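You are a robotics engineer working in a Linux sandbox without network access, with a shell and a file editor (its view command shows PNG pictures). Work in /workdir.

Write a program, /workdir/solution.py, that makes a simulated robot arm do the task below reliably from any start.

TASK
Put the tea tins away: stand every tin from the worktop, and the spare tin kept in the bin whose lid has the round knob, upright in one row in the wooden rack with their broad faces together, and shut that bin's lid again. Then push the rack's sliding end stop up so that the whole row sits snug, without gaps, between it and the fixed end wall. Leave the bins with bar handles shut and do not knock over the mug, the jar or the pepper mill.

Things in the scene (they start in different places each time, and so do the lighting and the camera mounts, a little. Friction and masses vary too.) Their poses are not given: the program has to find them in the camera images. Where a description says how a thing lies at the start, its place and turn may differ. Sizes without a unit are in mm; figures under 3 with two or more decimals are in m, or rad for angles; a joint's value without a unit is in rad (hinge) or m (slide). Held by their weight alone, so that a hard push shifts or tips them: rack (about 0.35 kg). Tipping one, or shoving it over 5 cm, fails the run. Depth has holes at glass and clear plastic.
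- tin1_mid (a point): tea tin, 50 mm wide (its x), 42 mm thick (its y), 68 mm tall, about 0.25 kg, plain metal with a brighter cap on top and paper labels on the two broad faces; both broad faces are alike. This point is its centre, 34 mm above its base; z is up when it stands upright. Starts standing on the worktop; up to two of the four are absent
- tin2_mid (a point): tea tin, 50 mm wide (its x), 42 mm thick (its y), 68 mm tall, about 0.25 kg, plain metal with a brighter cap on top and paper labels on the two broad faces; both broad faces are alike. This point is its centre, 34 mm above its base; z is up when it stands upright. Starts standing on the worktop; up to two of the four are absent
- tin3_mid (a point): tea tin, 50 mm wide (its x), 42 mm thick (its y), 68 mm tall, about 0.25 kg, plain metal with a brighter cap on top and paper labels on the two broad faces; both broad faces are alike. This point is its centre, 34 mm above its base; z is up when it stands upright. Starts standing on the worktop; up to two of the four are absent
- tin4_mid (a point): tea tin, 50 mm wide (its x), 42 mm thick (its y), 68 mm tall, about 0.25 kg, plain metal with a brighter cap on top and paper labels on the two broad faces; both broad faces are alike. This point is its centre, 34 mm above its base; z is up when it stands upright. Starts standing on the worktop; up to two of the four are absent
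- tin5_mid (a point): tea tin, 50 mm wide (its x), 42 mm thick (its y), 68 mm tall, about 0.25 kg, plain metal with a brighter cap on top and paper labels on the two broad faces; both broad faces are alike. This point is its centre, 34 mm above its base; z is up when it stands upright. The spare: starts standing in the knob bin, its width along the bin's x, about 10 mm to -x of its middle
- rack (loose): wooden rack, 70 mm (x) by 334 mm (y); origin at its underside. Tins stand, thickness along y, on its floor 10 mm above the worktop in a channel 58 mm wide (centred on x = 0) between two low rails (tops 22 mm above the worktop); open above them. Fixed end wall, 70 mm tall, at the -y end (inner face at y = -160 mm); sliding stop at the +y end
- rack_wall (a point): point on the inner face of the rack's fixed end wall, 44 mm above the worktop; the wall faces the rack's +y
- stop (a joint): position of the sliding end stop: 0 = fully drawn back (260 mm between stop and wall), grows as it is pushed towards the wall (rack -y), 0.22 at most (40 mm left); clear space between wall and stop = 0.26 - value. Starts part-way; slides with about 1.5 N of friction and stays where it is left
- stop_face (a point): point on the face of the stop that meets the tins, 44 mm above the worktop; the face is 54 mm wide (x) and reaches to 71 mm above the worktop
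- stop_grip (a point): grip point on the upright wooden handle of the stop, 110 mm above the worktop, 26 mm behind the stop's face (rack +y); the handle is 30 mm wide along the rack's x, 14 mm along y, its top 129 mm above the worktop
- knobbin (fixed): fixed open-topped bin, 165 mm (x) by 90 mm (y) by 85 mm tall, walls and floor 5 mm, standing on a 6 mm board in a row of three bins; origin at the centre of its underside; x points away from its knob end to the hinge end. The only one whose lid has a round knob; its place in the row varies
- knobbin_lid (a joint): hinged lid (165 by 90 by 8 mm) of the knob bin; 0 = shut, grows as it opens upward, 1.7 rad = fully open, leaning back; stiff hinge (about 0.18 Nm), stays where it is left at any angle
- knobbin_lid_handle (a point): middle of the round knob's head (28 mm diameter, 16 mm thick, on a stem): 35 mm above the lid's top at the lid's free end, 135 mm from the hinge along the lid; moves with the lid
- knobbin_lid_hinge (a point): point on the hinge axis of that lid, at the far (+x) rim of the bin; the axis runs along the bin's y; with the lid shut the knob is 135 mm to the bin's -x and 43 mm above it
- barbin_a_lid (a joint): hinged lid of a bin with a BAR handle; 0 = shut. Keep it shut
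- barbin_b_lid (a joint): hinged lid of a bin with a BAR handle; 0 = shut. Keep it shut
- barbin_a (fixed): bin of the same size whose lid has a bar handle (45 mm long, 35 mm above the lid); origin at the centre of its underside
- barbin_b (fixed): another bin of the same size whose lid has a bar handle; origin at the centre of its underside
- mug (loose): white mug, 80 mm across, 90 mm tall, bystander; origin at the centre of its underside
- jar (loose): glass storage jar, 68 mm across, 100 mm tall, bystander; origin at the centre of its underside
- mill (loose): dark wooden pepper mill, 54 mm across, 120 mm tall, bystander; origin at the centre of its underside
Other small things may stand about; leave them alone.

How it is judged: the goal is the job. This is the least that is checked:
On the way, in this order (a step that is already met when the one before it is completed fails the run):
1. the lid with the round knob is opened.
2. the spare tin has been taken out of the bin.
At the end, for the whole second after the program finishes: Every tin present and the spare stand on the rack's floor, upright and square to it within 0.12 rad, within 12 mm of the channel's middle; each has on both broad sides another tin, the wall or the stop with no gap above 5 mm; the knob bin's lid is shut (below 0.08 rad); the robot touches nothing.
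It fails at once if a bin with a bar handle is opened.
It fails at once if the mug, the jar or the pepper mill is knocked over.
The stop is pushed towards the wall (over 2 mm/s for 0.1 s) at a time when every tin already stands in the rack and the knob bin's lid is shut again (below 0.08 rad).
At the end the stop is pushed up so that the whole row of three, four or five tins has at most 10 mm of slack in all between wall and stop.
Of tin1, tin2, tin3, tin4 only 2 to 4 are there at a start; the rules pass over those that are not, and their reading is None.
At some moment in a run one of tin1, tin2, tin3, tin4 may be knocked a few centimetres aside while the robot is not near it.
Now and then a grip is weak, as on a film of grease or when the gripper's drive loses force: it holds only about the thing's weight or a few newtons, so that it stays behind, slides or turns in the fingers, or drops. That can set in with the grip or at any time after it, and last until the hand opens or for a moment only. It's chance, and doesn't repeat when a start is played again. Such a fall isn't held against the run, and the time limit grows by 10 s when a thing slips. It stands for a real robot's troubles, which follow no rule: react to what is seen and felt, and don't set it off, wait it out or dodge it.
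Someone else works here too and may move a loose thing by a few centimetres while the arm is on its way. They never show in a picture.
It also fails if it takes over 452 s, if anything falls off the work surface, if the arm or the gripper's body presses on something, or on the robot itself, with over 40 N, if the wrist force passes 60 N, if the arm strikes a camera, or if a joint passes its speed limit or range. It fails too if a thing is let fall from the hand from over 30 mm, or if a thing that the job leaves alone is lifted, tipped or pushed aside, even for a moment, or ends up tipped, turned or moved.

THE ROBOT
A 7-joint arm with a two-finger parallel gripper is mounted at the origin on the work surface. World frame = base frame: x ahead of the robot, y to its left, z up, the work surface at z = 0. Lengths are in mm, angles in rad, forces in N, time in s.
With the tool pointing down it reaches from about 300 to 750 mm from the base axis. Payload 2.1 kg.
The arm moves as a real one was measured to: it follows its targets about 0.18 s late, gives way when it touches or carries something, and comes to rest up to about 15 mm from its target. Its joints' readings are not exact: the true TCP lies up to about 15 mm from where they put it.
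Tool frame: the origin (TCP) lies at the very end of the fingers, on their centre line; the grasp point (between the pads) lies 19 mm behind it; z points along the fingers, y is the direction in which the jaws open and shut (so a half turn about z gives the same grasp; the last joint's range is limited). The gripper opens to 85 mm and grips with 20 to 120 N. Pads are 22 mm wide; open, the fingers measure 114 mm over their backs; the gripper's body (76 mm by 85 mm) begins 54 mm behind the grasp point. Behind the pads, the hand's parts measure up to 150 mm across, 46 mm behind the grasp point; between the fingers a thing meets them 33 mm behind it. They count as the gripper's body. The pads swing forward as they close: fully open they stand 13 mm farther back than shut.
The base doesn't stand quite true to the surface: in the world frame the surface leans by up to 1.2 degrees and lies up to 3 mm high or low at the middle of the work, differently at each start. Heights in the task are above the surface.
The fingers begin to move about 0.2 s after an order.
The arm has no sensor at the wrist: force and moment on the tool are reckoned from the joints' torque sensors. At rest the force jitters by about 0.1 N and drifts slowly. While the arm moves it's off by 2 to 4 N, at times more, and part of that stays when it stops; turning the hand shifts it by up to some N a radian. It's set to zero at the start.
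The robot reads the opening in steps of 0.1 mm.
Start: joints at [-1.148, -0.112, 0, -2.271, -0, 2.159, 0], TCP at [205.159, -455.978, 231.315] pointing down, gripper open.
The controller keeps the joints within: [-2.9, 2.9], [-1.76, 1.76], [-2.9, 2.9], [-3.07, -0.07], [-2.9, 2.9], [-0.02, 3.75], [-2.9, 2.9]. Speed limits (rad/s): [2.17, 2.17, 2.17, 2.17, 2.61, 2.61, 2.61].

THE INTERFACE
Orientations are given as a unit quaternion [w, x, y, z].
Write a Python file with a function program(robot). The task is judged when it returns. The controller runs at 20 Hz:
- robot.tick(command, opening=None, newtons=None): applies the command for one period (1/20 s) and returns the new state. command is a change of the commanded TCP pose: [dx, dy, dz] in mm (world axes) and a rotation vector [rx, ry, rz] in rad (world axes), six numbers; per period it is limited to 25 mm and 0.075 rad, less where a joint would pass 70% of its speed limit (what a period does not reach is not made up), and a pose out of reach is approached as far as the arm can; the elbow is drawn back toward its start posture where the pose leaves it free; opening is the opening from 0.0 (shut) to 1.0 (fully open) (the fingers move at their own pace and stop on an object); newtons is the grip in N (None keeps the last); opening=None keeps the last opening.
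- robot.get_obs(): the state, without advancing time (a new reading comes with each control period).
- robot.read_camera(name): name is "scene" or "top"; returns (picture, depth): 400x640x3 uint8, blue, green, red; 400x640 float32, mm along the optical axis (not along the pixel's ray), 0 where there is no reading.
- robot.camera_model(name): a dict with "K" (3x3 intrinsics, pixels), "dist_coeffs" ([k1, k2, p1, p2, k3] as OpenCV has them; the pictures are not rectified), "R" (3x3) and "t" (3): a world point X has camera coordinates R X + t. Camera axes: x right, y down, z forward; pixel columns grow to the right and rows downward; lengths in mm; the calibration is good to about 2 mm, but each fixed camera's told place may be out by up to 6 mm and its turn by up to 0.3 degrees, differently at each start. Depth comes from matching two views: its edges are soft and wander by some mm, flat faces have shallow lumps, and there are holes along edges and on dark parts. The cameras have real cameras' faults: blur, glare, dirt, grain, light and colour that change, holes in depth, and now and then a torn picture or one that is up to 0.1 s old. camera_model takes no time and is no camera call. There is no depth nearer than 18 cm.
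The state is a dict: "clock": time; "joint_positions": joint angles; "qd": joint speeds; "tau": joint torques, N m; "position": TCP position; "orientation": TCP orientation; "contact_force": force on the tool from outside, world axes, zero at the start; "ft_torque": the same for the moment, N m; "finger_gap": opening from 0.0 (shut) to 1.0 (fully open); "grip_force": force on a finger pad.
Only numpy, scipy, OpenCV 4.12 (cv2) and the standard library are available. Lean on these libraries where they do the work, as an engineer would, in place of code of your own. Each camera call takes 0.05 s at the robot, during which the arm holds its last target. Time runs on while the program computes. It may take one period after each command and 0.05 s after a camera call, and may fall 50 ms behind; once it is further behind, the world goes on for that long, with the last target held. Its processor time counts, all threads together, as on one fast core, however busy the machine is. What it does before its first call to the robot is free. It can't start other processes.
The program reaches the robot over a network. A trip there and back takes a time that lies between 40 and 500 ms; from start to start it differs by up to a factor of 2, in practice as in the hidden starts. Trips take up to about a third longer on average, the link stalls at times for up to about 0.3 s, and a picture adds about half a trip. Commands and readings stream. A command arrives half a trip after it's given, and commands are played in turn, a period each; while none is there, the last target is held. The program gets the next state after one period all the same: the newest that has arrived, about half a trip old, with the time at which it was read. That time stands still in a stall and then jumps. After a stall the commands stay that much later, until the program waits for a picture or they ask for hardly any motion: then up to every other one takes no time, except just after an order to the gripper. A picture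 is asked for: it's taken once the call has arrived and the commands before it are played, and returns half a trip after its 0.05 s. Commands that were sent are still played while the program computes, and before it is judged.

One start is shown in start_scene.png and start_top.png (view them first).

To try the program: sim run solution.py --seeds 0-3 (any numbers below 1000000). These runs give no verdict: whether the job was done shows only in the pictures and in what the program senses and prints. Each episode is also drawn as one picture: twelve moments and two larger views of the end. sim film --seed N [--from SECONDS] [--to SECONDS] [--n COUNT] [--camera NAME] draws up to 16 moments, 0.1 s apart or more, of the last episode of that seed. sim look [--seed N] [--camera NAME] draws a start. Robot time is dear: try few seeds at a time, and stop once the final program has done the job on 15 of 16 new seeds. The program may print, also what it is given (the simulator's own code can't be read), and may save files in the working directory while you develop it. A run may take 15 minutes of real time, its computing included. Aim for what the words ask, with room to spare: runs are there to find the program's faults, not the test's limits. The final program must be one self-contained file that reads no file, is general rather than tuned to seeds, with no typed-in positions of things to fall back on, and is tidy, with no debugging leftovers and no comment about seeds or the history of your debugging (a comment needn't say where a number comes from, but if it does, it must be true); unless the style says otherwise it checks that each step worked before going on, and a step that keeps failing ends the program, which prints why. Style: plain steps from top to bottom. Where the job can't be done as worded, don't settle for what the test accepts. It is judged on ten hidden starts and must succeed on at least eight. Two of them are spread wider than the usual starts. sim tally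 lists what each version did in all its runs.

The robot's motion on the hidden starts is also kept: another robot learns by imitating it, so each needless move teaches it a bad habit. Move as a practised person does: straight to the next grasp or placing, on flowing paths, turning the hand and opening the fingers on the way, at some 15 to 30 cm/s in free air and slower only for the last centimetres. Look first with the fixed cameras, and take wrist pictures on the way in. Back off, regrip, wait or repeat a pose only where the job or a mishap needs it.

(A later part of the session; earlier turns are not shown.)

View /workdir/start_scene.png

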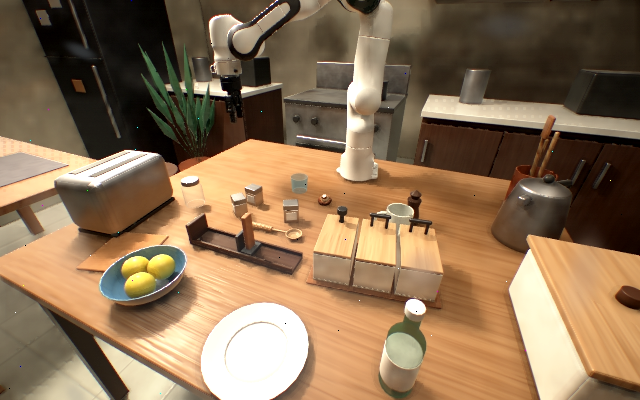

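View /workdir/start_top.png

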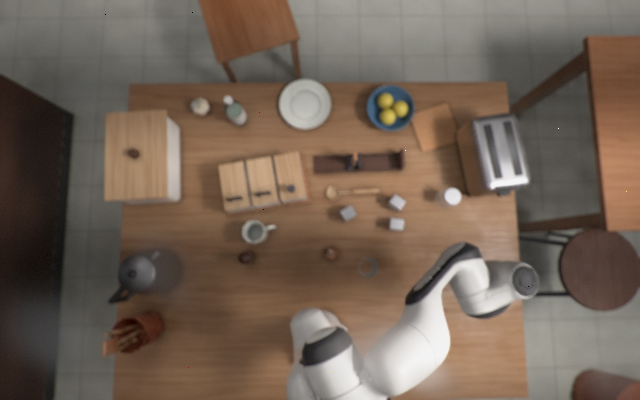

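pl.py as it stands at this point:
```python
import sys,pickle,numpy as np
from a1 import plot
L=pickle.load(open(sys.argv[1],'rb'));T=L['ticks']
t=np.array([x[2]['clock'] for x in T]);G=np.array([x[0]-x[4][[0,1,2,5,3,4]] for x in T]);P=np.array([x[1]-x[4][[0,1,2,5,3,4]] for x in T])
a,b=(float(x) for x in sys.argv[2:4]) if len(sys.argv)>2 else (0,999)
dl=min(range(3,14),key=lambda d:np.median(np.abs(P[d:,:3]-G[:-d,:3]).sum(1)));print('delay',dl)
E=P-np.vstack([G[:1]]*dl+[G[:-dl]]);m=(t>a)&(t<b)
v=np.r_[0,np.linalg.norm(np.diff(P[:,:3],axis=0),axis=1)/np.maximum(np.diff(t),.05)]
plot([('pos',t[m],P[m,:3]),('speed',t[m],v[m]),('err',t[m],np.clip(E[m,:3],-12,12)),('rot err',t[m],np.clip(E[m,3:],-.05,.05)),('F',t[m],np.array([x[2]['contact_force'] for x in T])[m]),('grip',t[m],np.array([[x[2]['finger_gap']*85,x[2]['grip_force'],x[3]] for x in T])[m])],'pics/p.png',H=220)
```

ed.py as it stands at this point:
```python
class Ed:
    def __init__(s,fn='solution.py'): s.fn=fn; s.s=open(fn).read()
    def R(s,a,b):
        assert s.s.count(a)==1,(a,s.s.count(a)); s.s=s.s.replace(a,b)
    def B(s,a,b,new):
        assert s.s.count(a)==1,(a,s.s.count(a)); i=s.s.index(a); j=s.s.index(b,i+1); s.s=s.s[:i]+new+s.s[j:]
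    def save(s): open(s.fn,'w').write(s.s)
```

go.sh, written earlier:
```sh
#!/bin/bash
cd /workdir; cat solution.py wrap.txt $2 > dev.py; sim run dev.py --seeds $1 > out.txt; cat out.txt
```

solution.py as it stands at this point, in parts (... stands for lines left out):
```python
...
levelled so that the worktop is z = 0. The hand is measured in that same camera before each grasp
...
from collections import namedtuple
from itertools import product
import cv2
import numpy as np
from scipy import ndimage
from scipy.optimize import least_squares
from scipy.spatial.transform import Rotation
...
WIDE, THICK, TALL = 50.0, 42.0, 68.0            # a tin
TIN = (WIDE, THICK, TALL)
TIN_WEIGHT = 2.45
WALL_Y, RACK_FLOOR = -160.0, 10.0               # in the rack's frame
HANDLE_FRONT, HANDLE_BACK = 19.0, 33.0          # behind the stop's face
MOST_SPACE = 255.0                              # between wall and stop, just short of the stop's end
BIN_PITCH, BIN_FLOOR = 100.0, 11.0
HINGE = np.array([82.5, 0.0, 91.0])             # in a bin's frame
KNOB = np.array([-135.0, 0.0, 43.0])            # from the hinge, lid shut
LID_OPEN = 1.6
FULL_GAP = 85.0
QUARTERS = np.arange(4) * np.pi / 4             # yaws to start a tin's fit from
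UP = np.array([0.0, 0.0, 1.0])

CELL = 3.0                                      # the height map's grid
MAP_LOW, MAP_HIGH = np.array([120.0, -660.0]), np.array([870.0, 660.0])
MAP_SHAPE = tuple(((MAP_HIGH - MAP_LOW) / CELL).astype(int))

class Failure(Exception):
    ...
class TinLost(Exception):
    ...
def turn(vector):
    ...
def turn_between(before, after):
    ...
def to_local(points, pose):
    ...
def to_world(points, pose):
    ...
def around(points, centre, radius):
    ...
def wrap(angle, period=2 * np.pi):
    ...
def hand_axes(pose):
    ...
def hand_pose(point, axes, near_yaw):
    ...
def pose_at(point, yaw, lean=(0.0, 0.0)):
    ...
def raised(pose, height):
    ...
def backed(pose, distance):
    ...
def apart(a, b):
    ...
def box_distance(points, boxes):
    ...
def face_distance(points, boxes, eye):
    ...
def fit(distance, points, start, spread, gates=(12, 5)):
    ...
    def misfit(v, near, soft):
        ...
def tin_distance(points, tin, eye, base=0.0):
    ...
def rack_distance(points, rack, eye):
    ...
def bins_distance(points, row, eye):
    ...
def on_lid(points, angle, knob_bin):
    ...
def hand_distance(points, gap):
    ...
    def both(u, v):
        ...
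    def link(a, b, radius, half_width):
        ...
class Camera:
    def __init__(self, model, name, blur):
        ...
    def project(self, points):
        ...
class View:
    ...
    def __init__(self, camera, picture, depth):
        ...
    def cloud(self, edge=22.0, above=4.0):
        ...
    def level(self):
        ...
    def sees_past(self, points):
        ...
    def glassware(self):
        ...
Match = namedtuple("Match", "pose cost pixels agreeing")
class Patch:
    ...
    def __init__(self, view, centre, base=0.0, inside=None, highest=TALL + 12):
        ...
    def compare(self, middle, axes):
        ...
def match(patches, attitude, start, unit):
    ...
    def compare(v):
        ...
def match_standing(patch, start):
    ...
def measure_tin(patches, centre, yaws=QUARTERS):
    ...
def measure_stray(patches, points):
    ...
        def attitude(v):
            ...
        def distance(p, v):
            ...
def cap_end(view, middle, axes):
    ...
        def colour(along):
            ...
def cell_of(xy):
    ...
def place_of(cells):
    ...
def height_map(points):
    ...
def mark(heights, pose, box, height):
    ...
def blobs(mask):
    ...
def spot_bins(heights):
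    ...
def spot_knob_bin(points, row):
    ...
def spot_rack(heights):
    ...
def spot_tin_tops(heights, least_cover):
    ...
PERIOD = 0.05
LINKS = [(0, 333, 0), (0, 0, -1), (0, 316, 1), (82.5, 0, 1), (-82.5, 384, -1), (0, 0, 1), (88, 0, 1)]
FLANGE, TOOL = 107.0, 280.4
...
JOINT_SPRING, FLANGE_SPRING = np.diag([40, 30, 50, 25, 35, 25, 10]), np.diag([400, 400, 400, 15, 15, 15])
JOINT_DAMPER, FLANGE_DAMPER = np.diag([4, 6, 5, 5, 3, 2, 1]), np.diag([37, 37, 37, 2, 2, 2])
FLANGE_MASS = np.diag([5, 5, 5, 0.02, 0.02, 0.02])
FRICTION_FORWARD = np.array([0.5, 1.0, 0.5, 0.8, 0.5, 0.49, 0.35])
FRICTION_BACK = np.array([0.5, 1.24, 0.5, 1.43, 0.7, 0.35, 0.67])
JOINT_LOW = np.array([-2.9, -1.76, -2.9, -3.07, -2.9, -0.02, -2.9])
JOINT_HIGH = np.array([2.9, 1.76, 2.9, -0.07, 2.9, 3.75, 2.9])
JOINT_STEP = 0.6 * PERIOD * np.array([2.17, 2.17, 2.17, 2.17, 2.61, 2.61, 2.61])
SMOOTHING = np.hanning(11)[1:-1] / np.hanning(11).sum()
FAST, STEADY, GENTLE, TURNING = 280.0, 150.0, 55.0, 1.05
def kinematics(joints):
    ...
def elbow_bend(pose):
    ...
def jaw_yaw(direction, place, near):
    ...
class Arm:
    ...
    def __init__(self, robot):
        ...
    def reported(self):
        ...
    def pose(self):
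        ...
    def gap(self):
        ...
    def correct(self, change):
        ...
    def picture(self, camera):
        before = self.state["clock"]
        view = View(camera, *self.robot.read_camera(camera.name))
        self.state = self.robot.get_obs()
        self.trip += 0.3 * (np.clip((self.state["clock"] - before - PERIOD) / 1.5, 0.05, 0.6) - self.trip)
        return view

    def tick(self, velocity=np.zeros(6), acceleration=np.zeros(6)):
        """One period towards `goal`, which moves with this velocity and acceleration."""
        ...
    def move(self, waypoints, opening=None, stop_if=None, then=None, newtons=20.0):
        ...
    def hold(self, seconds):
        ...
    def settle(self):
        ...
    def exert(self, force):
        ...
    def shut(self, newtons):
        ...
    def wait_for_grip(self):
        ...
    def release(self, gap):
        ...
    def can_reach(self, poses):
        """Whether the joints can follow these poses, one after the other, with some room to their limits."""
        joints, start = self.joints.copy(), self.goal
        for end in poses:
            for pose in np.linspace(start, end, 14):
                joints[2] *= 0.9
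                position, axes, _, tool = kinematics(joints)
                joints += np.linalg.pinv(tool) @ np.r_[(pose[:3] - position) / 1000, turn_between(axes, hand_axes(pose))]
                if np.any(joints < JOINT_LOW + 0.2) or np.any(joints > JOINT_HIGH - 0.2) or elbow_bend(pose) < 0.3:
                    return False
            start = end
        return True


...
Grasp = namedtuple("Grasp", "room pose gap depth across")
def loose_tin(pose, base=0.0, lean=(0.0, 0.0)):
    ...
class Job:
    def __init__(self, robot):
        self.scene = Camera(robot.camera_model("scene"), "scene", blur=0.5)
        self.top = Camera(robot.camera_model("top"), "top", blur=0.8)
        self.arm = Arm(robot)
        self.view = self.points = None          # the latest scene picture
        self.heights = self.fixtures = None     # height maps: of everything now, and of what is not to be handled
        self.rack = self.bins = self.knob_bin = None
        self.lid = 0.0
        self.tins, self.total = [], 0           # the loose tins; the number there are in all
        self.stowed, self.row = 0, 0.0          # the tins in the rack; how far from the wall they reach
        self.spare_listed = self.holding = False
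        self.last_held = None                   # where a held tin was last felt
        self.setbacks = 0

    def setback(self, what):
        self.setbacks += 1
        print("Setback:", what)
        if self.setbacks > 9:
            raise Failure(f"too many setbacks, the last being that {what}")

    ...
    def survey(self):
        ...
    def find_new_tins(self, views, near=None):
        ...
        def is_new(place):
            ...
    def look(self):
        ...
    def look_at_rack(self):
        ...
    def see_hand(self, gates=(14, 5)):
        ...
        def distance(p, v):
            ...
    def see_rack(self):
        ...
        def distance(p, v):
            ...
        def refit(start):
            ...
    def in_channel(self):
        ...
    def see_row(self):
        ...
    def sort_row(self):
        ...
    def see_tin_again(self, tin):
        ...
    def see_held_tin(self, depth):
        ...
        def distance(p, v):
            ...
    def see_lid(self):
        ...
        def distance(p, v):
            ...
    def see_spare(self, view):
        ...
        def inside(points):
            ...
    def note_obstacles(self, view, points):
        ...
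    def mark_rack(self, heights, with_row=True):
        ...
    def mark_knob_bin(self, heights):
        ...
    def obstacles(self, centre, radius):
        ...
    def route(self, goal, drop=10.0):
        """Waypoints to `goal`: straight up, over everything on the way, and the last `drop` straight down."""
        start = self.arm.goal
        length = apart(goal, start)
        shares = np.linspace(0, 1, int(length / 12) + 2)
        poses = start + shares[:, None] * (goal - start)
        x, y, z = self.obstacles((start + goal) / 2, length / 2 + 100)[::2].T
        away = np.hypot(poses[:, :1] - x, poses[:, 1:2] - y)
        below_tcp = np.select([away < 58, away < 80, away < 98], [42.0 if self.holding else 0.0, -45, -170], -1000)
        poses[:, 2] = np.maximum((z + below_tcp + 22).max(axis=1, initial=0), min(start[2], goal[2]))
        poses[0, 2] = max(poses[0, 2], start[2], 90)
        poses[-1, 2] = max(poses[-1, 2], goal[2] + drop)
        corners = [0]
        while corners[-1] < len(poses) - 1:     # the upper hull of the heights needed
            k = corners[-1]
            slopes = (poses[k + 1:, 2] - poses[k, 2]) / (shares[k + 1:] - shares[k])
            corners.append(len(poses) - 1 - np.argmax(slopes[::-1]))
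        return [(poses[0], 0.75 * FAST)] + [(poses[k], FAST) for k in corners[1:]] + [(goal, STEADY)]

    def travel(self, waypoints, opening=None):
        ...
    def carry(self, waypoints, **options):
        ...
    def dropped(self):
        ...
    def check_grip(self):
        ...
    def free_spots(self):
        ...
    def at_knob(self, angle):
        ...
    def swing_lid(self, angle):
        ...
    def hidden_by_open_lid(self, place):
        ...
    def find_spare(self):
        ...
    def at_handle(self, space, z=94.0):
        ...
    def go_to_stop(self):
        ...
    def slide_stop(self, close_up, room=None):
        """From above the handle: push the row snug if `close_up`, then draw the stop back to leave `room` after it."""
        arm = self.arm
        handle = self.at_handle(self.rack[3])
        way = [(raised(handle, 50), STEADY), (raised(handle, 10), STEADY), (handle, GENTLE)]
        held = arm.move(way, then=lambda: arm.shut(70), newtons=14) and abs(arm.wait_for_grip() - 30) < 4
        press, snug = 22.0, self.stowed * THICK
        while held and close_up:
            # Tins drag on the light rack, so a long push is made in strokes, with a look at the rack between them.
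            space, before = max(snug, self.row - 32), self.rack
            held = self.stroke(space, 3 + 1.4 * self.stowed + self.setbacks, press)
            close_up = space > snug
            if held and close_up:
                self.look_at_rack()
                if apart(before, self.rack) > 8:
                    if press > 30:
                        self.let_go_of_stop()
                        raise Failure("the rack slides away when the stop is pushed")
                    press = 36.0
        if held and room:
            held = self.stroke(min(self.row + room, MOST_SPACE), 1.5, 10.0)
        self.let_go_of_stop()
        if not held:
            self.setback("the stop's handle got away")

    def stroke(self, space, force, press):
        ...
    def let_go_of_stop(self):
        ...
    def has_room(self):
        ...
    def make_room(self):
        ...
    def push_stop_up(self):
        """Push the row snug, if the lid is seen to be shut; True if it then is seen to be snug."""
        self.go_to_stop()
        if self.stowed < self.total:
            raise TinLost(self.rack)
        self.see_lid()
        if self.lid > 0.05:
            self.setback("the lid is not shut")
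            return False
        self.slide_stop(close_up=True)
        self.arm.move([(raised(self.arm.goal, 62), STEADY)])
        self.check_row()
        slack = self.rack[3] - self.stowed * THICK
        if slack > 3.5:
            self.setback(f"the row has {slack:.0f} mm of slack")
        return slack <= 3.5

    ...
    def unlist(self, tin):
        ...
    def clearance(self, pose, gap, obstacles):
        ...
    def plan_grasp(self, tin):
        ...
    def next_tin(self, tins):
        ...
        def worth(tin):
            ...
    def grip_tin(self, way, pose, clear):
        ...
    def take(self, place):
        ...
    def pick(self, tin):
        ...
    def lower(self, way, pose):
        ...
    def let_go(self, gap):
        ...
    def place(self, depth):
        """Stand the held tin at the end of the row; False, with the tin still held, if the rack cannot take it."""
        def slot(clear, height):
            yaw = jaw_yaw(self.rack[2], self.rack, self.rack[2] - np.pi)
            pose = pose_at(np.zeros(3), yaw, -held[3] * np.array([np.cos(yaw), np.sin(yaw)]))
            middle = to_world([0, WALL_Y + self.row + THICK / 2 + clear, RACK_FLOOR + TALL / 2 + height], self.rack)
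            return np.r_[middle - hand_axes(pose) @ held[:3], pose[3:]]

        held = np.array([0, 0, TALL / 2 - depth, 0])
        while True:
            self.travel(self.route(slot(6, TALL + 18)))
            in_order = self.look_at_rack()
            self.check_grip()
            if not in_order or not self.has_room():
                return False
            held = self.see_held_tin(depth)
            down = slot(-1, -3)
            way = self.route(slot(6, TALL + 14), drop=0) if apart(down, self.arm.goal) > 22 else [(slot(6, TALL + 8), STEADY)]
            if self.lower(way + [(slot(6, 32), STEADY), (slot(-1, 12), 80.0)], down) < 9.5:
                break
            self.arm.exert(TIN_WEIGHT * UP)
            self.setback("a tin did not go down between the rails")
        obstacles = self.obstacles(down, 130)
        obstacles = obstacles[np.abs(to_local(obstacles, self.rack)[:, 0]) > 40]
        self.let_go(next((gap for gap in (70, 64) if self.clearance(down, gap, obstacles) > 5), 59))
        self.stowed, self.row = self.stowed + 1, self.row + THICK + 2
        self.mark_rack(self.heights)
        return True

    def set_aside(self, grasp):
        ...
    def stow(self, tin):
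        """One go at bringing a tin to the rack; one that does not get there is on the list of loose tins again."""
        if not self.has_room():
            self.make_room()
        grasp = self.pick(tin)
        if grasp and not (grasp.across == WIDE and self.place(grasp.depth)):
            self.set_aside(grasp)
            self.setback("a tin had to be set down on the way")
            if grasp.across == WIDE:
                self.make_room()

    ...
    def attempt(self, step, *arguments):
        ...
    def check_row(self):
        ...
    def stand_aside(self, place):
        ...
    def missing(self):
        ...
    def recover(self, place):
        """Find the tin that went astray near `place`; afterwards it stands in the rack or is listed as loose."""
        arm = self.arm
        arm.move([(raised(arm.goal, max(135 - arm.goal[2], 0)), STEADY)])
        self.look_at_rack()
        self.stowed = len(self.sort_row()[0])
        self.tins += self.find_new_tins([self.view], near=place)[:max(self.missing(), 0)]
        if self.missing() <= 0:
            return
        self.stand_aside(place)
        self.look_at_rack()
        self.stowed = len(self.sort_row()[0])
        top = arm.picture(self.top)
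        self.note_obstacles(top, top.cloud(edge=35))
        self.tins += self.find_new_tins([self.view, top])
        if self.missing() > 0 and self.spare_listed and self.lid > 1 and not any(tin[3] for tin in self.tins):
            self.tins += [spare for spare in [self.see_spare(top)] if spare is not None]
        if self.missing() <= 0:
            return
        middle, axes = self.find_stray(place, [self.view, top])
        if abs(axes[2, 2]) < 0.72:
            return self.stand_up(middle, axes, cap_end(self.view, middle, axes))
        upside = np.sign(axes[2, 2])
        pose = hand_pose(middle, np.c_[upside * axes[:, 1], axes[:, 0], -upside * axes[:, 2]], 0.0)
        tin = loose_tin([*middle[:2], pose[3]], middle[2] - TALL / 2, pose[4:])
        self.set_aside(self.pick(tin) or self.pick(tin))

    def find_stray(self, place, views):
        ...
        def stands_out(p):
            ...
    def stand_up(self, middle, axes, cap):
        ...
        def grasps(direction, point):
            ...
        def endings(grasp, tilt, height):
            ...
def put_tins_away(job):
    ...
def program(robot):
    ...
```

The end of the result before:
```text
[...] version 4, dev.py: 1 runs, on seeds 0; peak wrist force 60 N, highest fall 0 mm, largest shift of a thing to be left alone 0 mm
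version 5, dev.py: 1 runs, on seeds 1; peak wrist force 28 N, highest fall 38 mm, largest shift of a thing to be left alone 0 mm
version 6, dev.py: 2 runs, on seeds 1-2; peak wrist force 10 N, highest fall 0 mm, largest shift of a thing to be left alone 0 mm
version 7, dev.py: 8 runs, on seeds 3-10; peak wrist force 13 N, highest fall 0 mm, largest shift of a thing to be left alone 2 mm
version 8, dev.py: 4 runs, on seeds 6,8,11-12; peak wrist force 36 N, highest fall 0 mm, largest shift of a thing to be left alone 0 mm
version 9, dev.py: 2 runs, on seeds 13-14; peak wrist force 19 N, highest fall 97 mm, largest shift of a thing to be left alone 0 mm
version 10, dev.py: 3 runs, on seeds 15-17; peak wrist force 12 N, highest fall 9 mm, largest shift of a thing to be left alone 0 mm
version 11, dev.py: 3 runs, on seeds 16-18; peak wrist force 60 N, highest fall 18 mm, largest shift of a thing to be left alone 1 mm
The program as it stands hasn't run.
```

```bash
cd /workdir && python3 pl.py d/r_25939760.pkl 55 72 && python3 - <<'E'
import pickle,numpy as np
np.set_printoptions(precision=2,suppress=True,linewidth=200)
for f,ts in (('d/r_25939760.pkl',(15,30,37,46,52,56,61,63,65,66,80)),('d/r_25941470.pkl',(14,16,17,18,19,20,21,22,23))):
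    L=pickle.load(open(f,'rb'));T=L['ticks'];t=np.array([x[2]['clock'] for x in T])
    for s in ts:
        k=np.searchsorted(t,s);print(s,T[k-6][6],np.array(T[k][2]['joint_positions']))
E
```

View /workdir/pics/p.png

```text
delay 8
15 [ 0.08  0.36 -0.19 -2.23  0.13  2.61  1.34] [ 0.1   0.34 -0.2  -2.23  0.1   2.58  1.39]
30 [-0.17  0.27  0.11 -2.18 -0.09  2.47  1.64] [-0.19  0.27  0.13 -2.16 -0.07  2.45  1.62]
37 [-0.58  0.24 -0.12 -2.49  0.1   2.76 -1.71] [-0.58  0.22 -0.12 -2.51  0.06  2.75 -1.65]
46 [-0.88  0.37 -0.3  -2.21  0.93  1.93  0.36] [-0.88  0.36 -0.29 -2.23  0.92  1.94  0.39]
52 [-1.89 -0.85  2.12 -2.05 -0.16  2.31  2.01] [-1.84 -0.83  2.1  -2.1  -0.13  2.34  1.99]
56 [-1.82 -0.66  1.71 -2.1   0.75  2.1   1.02] [-1.91 -0.41  1.86 -2.14  0.49  2.23  1.2 ]
61 [-2.49 -1.44  1.51 -1.44  1.44  1.52  0.8 ] [-2.58 -0.92  2.05 -1.53  0.83  1.93  0.96]
63 [-2.48 -1.88  1.31 -1.54  1.86  1.4   0.79] [-2.57 -1.04  2.08 -1.57  0.91  2.05  0.92]
65 [-2.67 -1.97  0.92 -1.46  2.05  1.05  0.85] [-2.54 -0.98  1.99 -1.52  0.87  1.91  0.91]
66 [-2.67 -2.21  0.86 -1.62  2.29  1.06  0.92] [-2.53 -1.    2.03 -1.6   0.92  2.01  0.91]
80 [-3.29 -2.47  0.1  -1.62  3.01  0.89  1.27] [-2.56 -1.04  2.06 -1.59  0.96  2.03  0.87]
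14 [ 0.04  0.18 -0.19 -2.42  0.07  2.64 -0.35] [ 0.08  0.11 -0.22 -2.46  0.04  2.62 -0.3 ]
16 [-0.08 -0.25 -0.19 -2.66 -0.05  2.49 -0.37] [-0.08 -0.14 -0.16 -2.56 -0.03  2.47 -0.33]
17 [-0.13 -0.52 -0.37 -3.03  0.04  2.84 -0.67] [-0.17 -0.4  -0.3  -2.93  0.01  2.76 -0.59]
18 [ 0.68 -0.92 -1.67 -3.2   0.09  3.63 -1.45] [ 0.52 -0.65 -0.93 -3.05  1.11  3.36 -1.76]
19 [ 0.87 -1.2  -2.   -3.1   0.15  3.82 -1.81] [ 0.94 -0.93 -1.58 -3.06  0.72  3.72 -1.78]
20 [ 0.34 -0.95 -1.46 -3.29  0.47  3.46 -1.81] [ 0.69 -1.02 -1.2  -3.05  1.5   3.73 -2.33]
21 [-0.32 -0.5  -0.15 -3.09  0.61  2.91 -1.16] [ 1.06 -0.53 -1.29 -2.6   2.32  3.74 -2.84]
22 [-0.63 -0.4   0.26 -2.72  0.15  2.37 -0.62] [ 1.78 -0.3  -1.89 -2.46  2.5   3.74 -2.85]
23 [-0.6  -0.14  0.25 -2.69  0.08  2.57 -0.58] [ 2.07 -0.4  -2.16 -2.43  2.3   3.69 -2.7 ]
```

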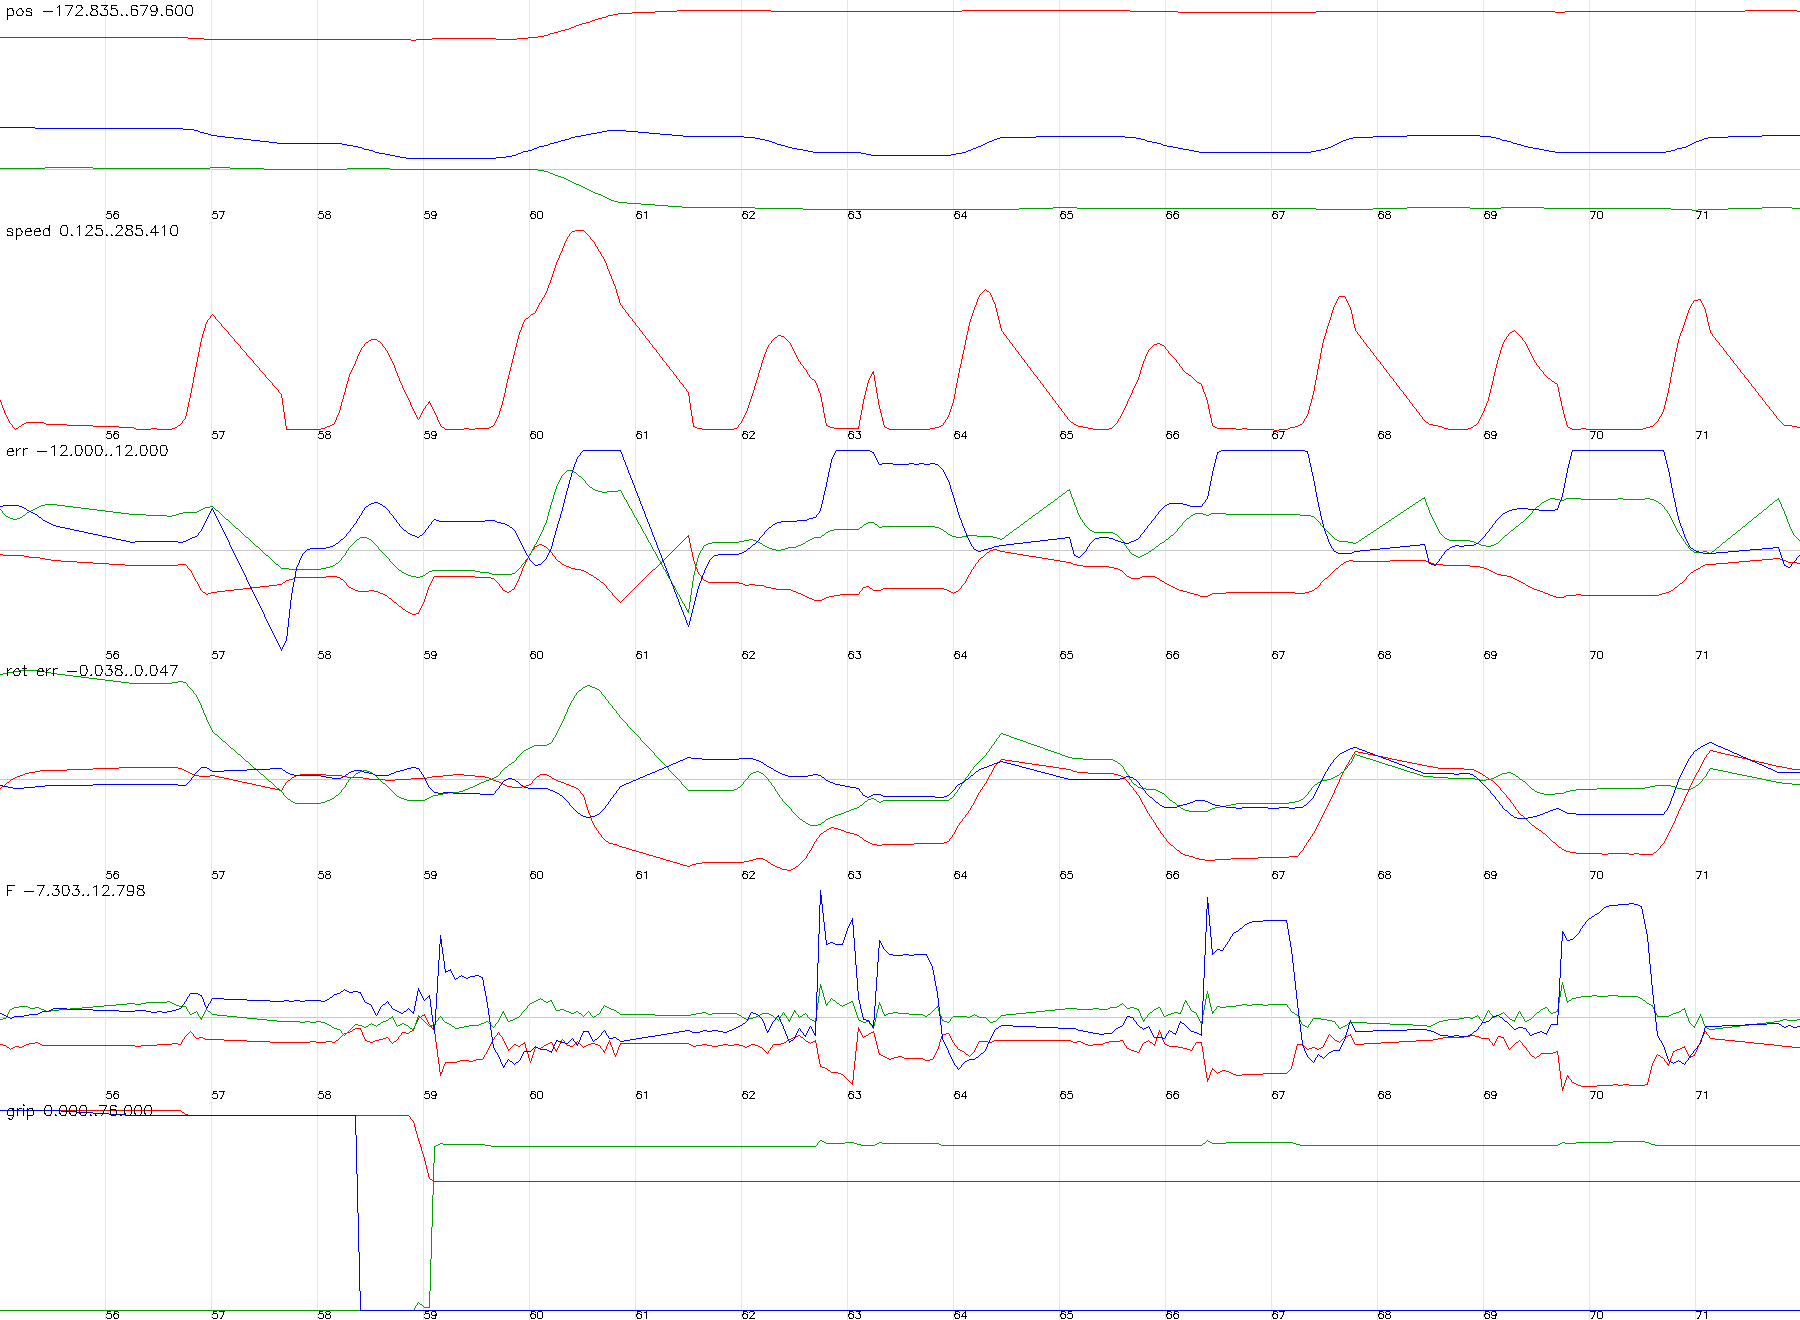

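```bash
cd /workdir && cat c3.py; python3 c3.py | cut -c1-230; python3 - <<'E'
import pickle,numpy as np,glob
np.set_printoptions(precision=2,suppress=True,linewidth=200)
for f in sorted(glob.glob('d/r_*.pkl')):
    try: L=pickle.load(open(f,'rb'))
    except: continue
    T=L['ticks'];t=np.array([x[2]['clock'] for x in T]);q=np.array([x[2]['joint_positions'] for x in T]);m=t<15
    print(f,q[m].min(0),q[m].max(0), min(np.hypot(*x[1][:2]) for x in T[:150]))
E
```

```text
from solution import *
import solution,pickle,glob,time
np.set_printoptions(precision=2,suppress=True,linewidth=220)
G=sorted(glob.glob('d/g_*'));O=pickle.load(open(G[0],'rb'))['obs']
class Rb:
    def __init__(s,D): s.D=D
    def camera_model(s,n): return s.D[n+'_m']
    def get_obs(s): return O
    def read_camera(s,n): return s.D[n][0]
m0=Patch.match;LOG=[]
mt=solution.measure_tin
def mt2(patches,centre,**k):
    r=mt(patches,centre,**k);LOG.append((centre.round(),r is not None,[(int(m[2]),round(float(m[3]),2)) for m in (p.match(r if r is not None else np.r_[centre,0]) for p in patches)]));return r
solution.measure_tin=mt2
ims=[]
for f in G+sorted(glob.glob('d/e1*')):
    rb=Rb(pickle.load(open(f,'rb')));j=Job(rb);t=time.process_time();LOG.clear()
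    r=j.survey();print(r,'%.2f'%(time.process_time()-t),j.rack,j.arm.error*[1,1,1,100,100,100],len(j.tins),[j.hidden_by_open_lid(t) for t in j.tins].count(True),'r %.0f'%np.hypot(*on_lid(KNOB,1.6,j.knob_bin)[:2]))
    print('    ',[(round(g[0]),g[2],g[3]) for g in map(j.plan_grasp,j.tins)]);print('    ',*LOG)
    im=cv2.applyColorMap(np.clip(j.heights*1.7,0,255).astype(np.uint8),cv2.COLORMAP_TURBO)
    for t in j.tins: cv2.polylines(im,[np.transpose(cell_of(to_world([(-25,-21,0),(25,-21,0),(25,21,0),(-25,21,0)],t)))[:,::-1].astype(np.int32)],True,(255,255,255))
    ims.append(im[::-1,::-1])
cv2.imwrite('pics/all.png',np.vstack([np.hstack(ims[i:i+4]) for i in range(0,20,4)]))
for f in (G[0],G[5],G[11]):
    rb=Rb(pickle.load(open(f,'rb')));j=Job(rb);j.survey()
    for t in j.tins:
        o=to_local(j.obstacles(t,62),t);o=o[((abs(o[:,0])>40)|(abs(o[:,1])>36)|(o[:,2]>76))&(o[:,2]>30)];print('X',t,o[:8].round().tolist())
d/r_24347223.pkl [-1.15 -0.18 -0.   -2.29 -0.08  1.88 -0.24] [ 0.32  0.67  0.32 -1.21  0.05  2.4   1.38] 477.5791512601304
d/r_24493530.pkl [-1.15 -0.46 -0.15 -2.59 -0.1   1.75 -0.23] [ 0.32  0.67  0.44 -1.1   0.11  2.74  0.73] 395.99267665198704
d/r_24495183.pkl [-1.15 -0.54 -0.2  -2.64 -0.1   1.78 -0.06] [ 0.34  0.64  0.5  -1.15  0.18  2.76  1.44] 370.42119512858375
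d/r_24707810.pkl [-1.15 -0.47 -0.12 -2.58 -0.08  1.77 -0.09] [ 0.25  0.63  0.47 -1.17  0.13  2.72  1.13] 393.7723599998677
d/r_24707818.pkl [-1.15 -0.71 -0.23 -2.74 -0.11  1.82 -0.05] [ 0.47  0.57  0.57 -1.29  0.25  2.74  0.42] 326.58827118812496
d/r_24707884.pkl [-1.15 -0.85 -0.28 -2.81 -0.12  1.84 -0.04] [ 0.58  0.55  0.65 -1.3   0.35  2.71  1.46] 304.73711864224475
d/r_24709088.pkl [-1.15 -0.82 -0.35 -2.83 -0.09  1.92 -0.24] [ 0.66  0.47  0.57 -1.47  0.29  2.67  0.74] 309.2422377880698
d/r_24793067.pkl [-1.15 -0.47 -0.08 -2.58 -0.06  1.82 -0.25] [ 0.22  0.57  0.45 -1.26  0.14  2.75  0.  ] 391.77202931726293
d/r_24806968.pkl [-1.15 -0.55 -0.06 -2.64 -0.13  1.79 -0.5 ] [ 0.28  0.62  0.53 -1.19  0.18  2.78  0.56] 374.35626390496196
d/r_24807706.pkl [-1.15 -0.48 -0.23 -2.6  -0.1   1.8  -0.17] [ 0.31  0.61  0.45 -1.22  0.12  2.6   1.21] 382.3081309653829
d/r_24816586.pkl [-1.15 -0.66 -0.26 -2.7  -0.16  1.86 -0.  ] [ 0.52  0.69  0.57 -1.09  0.24  2.66  1.68] 337.92489850143113
d/r_25244950.pkl [-1.15 -0.51 -0.06 -2.68 -0.14  1.79 -0.49] [ 0.28  0.62  0.53 -1.19  0.18  2.78  0.56] 376.8503832705658
d/r_25245075.pkl [-1.15 -0.44 -0.16 -2.62 -0.08  1.78 -0.09] [ 0.25  0.62  0.46 -1.17  0.13  2.71  1.12] 392.63175532206407
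d/r_25246292.pkl [-1.15 -0.68 -0.27 -2.81 -0.13  1.87 -0.18] [ 0.58  0.54  0.54 -1.35  0.24  2.81  0.05] 331.38362823583367
d/r_25246308.pkl [-1.15 -0.56 -0.12 -2.72 -0.13  1.81 -0.09] [ 0.45  0.62  0.51 -1.22  0.18  2.69  2.31] 361.8373841276462
d/r_25430491.pkl [-1.15 -0.32 -0.15 -2.52 -0.1   1.79 -0.37] [ 0.2   0.7   0.41 -1.06  0.07  2.7   0.  ] 420.08609087296026
d/r_25430536.pkl [-1.15 -0.68 -0.18 -2.78 -0.2   1.93 -0.49] [ 0.6   0.69  0.58 -1.14  0.25  2.7   0.45] 335.15932007573366
d/r_25686113.pkl [-1.15 -0.95 -0.31 -2.93 -0.1   1.9  -0.19] [ 0.74  0.45  0.7  -1.49  0.42  2.59  1.4 ] 269.5872412158326
d/r_25686148.pkl [-1.15 -1.12 -1.74 -3.05 -0.02  2.08 -2.26] [ 0.76  0.11  0.5  -2.27  1.01  3.5   0.44] 388.39225829603464
d/r_25686285.pkl [-1.15 -0.4  -0.2  -2.6  -0.1   1.88 -0.43] [ 0.37  0.66  0.42 -1.15  0.11  2.6   2.34] 397.6298335471479
d/r_25939760.pkl [-1.15 -0.95 -0.31 -2.93 -0.09  1.9  -0.19] [ 0.74  0.45  0.7  -1.49  0.42  2.57  1.4 ] 269.5396711228487
d/r_25941470.pkl [-1.15 -0.75 -0.29 -2.83 -0.1   1.88 -0.33] [ 0.62  0.51  0.56 -1.38  0.28  2.73  0.03] 314.8542642579194
Traceback (most recent call last):
  File "/workdir/c3.py", line 10, in <module>
    m0=Patch.match;LOG=[]
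       ^^^^^^^^^^^
AttributeError: type object 'Patch' has no attribute 'match'
```

```bash
cd /workdir && python3 - <<'E'
from ed import Ed
e=Ed()
e.R('''        self.trip += 0.3 * (np.clip((self.state["clock"] - before - PERIOD) / 1.5, 0.05, 0.6) - self.trip)
''','''        self.trip += 0.3 * (np.clip((self.state["clock"] - before - PERIOD) / 1.5, 0.05, 0.6) - self.trip)
        self.joints = np.array(self.state["joint_positions"], float)
        if np.linalg.norm((self.pose() - self.goal)[:3]) > 25 and np.linalg.norm(self.state["contact_force"]) < 10:
            self.sent, self.goal = self.reported(), self.pose()     # the controller has cut commands short
''')
e.R('''        """Whether the joints can follow these poses, one after the other, with some room to their limits."""''',
'''        """Whether the joints can follow these poses in turn, clear of their limits and with the elbow upright."""''')
e.R('''                if np.any(joints < JOINT_LOW + 0.2) or np.any(joints > JOINT_HIGH - 0.2) or elbow_bend(pose) < 0.3:
''','''                room = np.minimum(joints - JOINT_LOW, JOINT_HIGH - joints).min()
                if room < 0.2 or abs(joints[2]) > 0.7 or elbow_bend(pose) < 0.3:
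''')
e.R('''        poses = start + shares[:, None] * (goal - start)
''','''        poses = start + shares[:, None] * (goal - start)
        radii = np.hypot(poses[:, 0], poses[:, 1])
        bulge = radii[0] + shares * (radii[-1] - radii[0]) - radii     # what an arc round the base would add
        needed = np.maximum(min(390, radii[0], radii[-1]) - radii, 0) / (bulge + 1)
        poses[:, :2] *= (1 + needed.max() * bulge / radii)[:, None]
''')
e.R('''        return [(poses[0], 0.75 * FAST)] + [(poses[k], FAST) for k in corners[1:]] + [(goal, STEADY)]
''','''        poses[:, 2] = np.interp(shares, shares[corners], poses[corners, 2])
        return [(poses[0], 0.75 * FAST)] + [(pose, FAST) for pose in poses[1:]] + [(goal, STEADY)]
''')
e.R('''"""Waypoints to `goal`: straight up, over everything on the way, and the last `drop` straight down."""''',
'''"""Waypoints to `goal`: up, over everything on the way and clear of the base, and the last `drop` down."""''')
e.R("3 + 1.4 * self.stowed + self.setbacks, press)","3 + 1.4 * self.stowed + self.extra_push, press)")
e.R("        self.setbacks = 0\n","        self.extra_push = 0.0                   # added to the push on the stop after one that fell short\n        self.setbacks = 0\n")
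e.R('''            self.setback(f"the row has {slack:.0f} mm of slack")
''','''            self.setback(f"the row has {slack:.0f} mm of slack")
            self.extra_push = min(self.extra_push + 2, 8)
''')
e.R('''        held = np.array([0, 0, TALL / 2 - depth, 0])
        while True:
''','''        held = np.array([0, 0, TALL / 2 - depth, 0])
        for _ in range(3):
''')
e.R('''            self.setback("a tin did not go down between the rails")
''','''            self.setback("a tin did not go down between the rails")
        else:
            return False
''')
e.R('''        grasp = self.pick(tin)
        if grasp and not (grasp.across == WIDE and self.place(grasp.depth)):
''','''        if grasp := self.pick(tin):
            self.deliver(grasp)

    def deliver(self, grasp):
        """Place the held tin; if it is held the wrong way, or the rack cannot take it, set it down for later."""
        if not (grasp.across == WIDE and self.place(grasp.depth)):
''')
e.R('''        self.set_aside(self.pick(tin) or self.pick(tin))
''','''        grasp = None
        while grasp is None:
            grasp = self.pick(tin)
        self.deliver(grasp)
''')
e.R('''        self.tins += self.find_new_tins([self.view, top])
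        if self.missing() > 0 and self.spare_listed and self.lid > 1 and not any(tin[3] for tin in self.tins):
''','''        self.tins = []
        self.tins = self.find_new_tins([self.view, top])
        if self.missing() > 0 and self.spare_listed and self.lid > 1:
''')
e.R("self.setbacks > 9","self.setbacks > 12")
e.R("QUARTERS = np.arange(4) * np.pi / 4             # yaws to start a tin's fit from","TRIAL_YAWS = np.arange(4) * np.pi / 4           # to start a tin's fit from")
e.s=e.s.replace("QUARTERS","TRIAL_YAWS")
e.save()
E
./go.sh 30-33 | cut -c1-200 | grep -v "see_rack\|see_row\|>> "
```

```text
seed 30: ran (78.06 s, 1.54 s of it while the program computed)
  peaks (forces smoothed over 0.04 s; joint_speed as a share of its limit): {'wrist_N': 22.83, 'joint_speed': 0.52}
  printed:
    /workdir/d/r_26240387.pkl
    Setback: a tin went astray
    Done: 4 tins stand in the rack with 1.4 mm of slack.
seed 31: ran (70.17 s, 1.39 s of it while the program computed)
  peaks (forces smoothed over 0.04 s; joint_speed as a share of its limit): {'wrist_N': 23.02, 'joint_speed': 0.43}; upsets: ['tin1 was moved 18 mm at 2.8 s', 'tin4 knocked at 39.0 s']
  printed:
    /workdir/d/r_26240437.pkl
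    Done: 4 tins stand in the rack with 0.1 mm of slack.
seed 32: ran (77.64 s, 1.51 s of it while the program computed)
  peaks (forces smoothed over 0.04 s; joint_speed as a share of its limit): {'wrist_N': 22.89, 'joint_speed': 0.46}; upsets: ['tin4 knocked at 23.8 s']
  printed:
    /workdir/d/r_26240437.pkl
    Setback: a tin had to be set down on the way
    Done: 4 tins stand in the rack with 0.8 mm of slack.
seed 33: ran (71.64 s, 1.32 s of it while the program computed)
  peaks (forces smoothed over 0.04 s; joint_speed as a share of its limit): {'wrist_N': 22.38, 'joint_speed': 0.53}; upsets: ['tin1 was moved 18 mm at 12.1 s', 'tin1 knocked at 58.9 s']
  printed:
    /workdir/d/r_26240419.pkl
    Done: 4 tins stand in the rack with 0.6 mm of slack.
seed 30 drawn, picture: /workdir/pics/film_50_30.png
seed 31 drawn, picture: /workdir/pics/film_50_31.png
seed 32 drawn, picture: /workdir/pics/film_50_32.png
seed 33 drawn, picture: /workdir/pics/film_50_33.png
4 run
```

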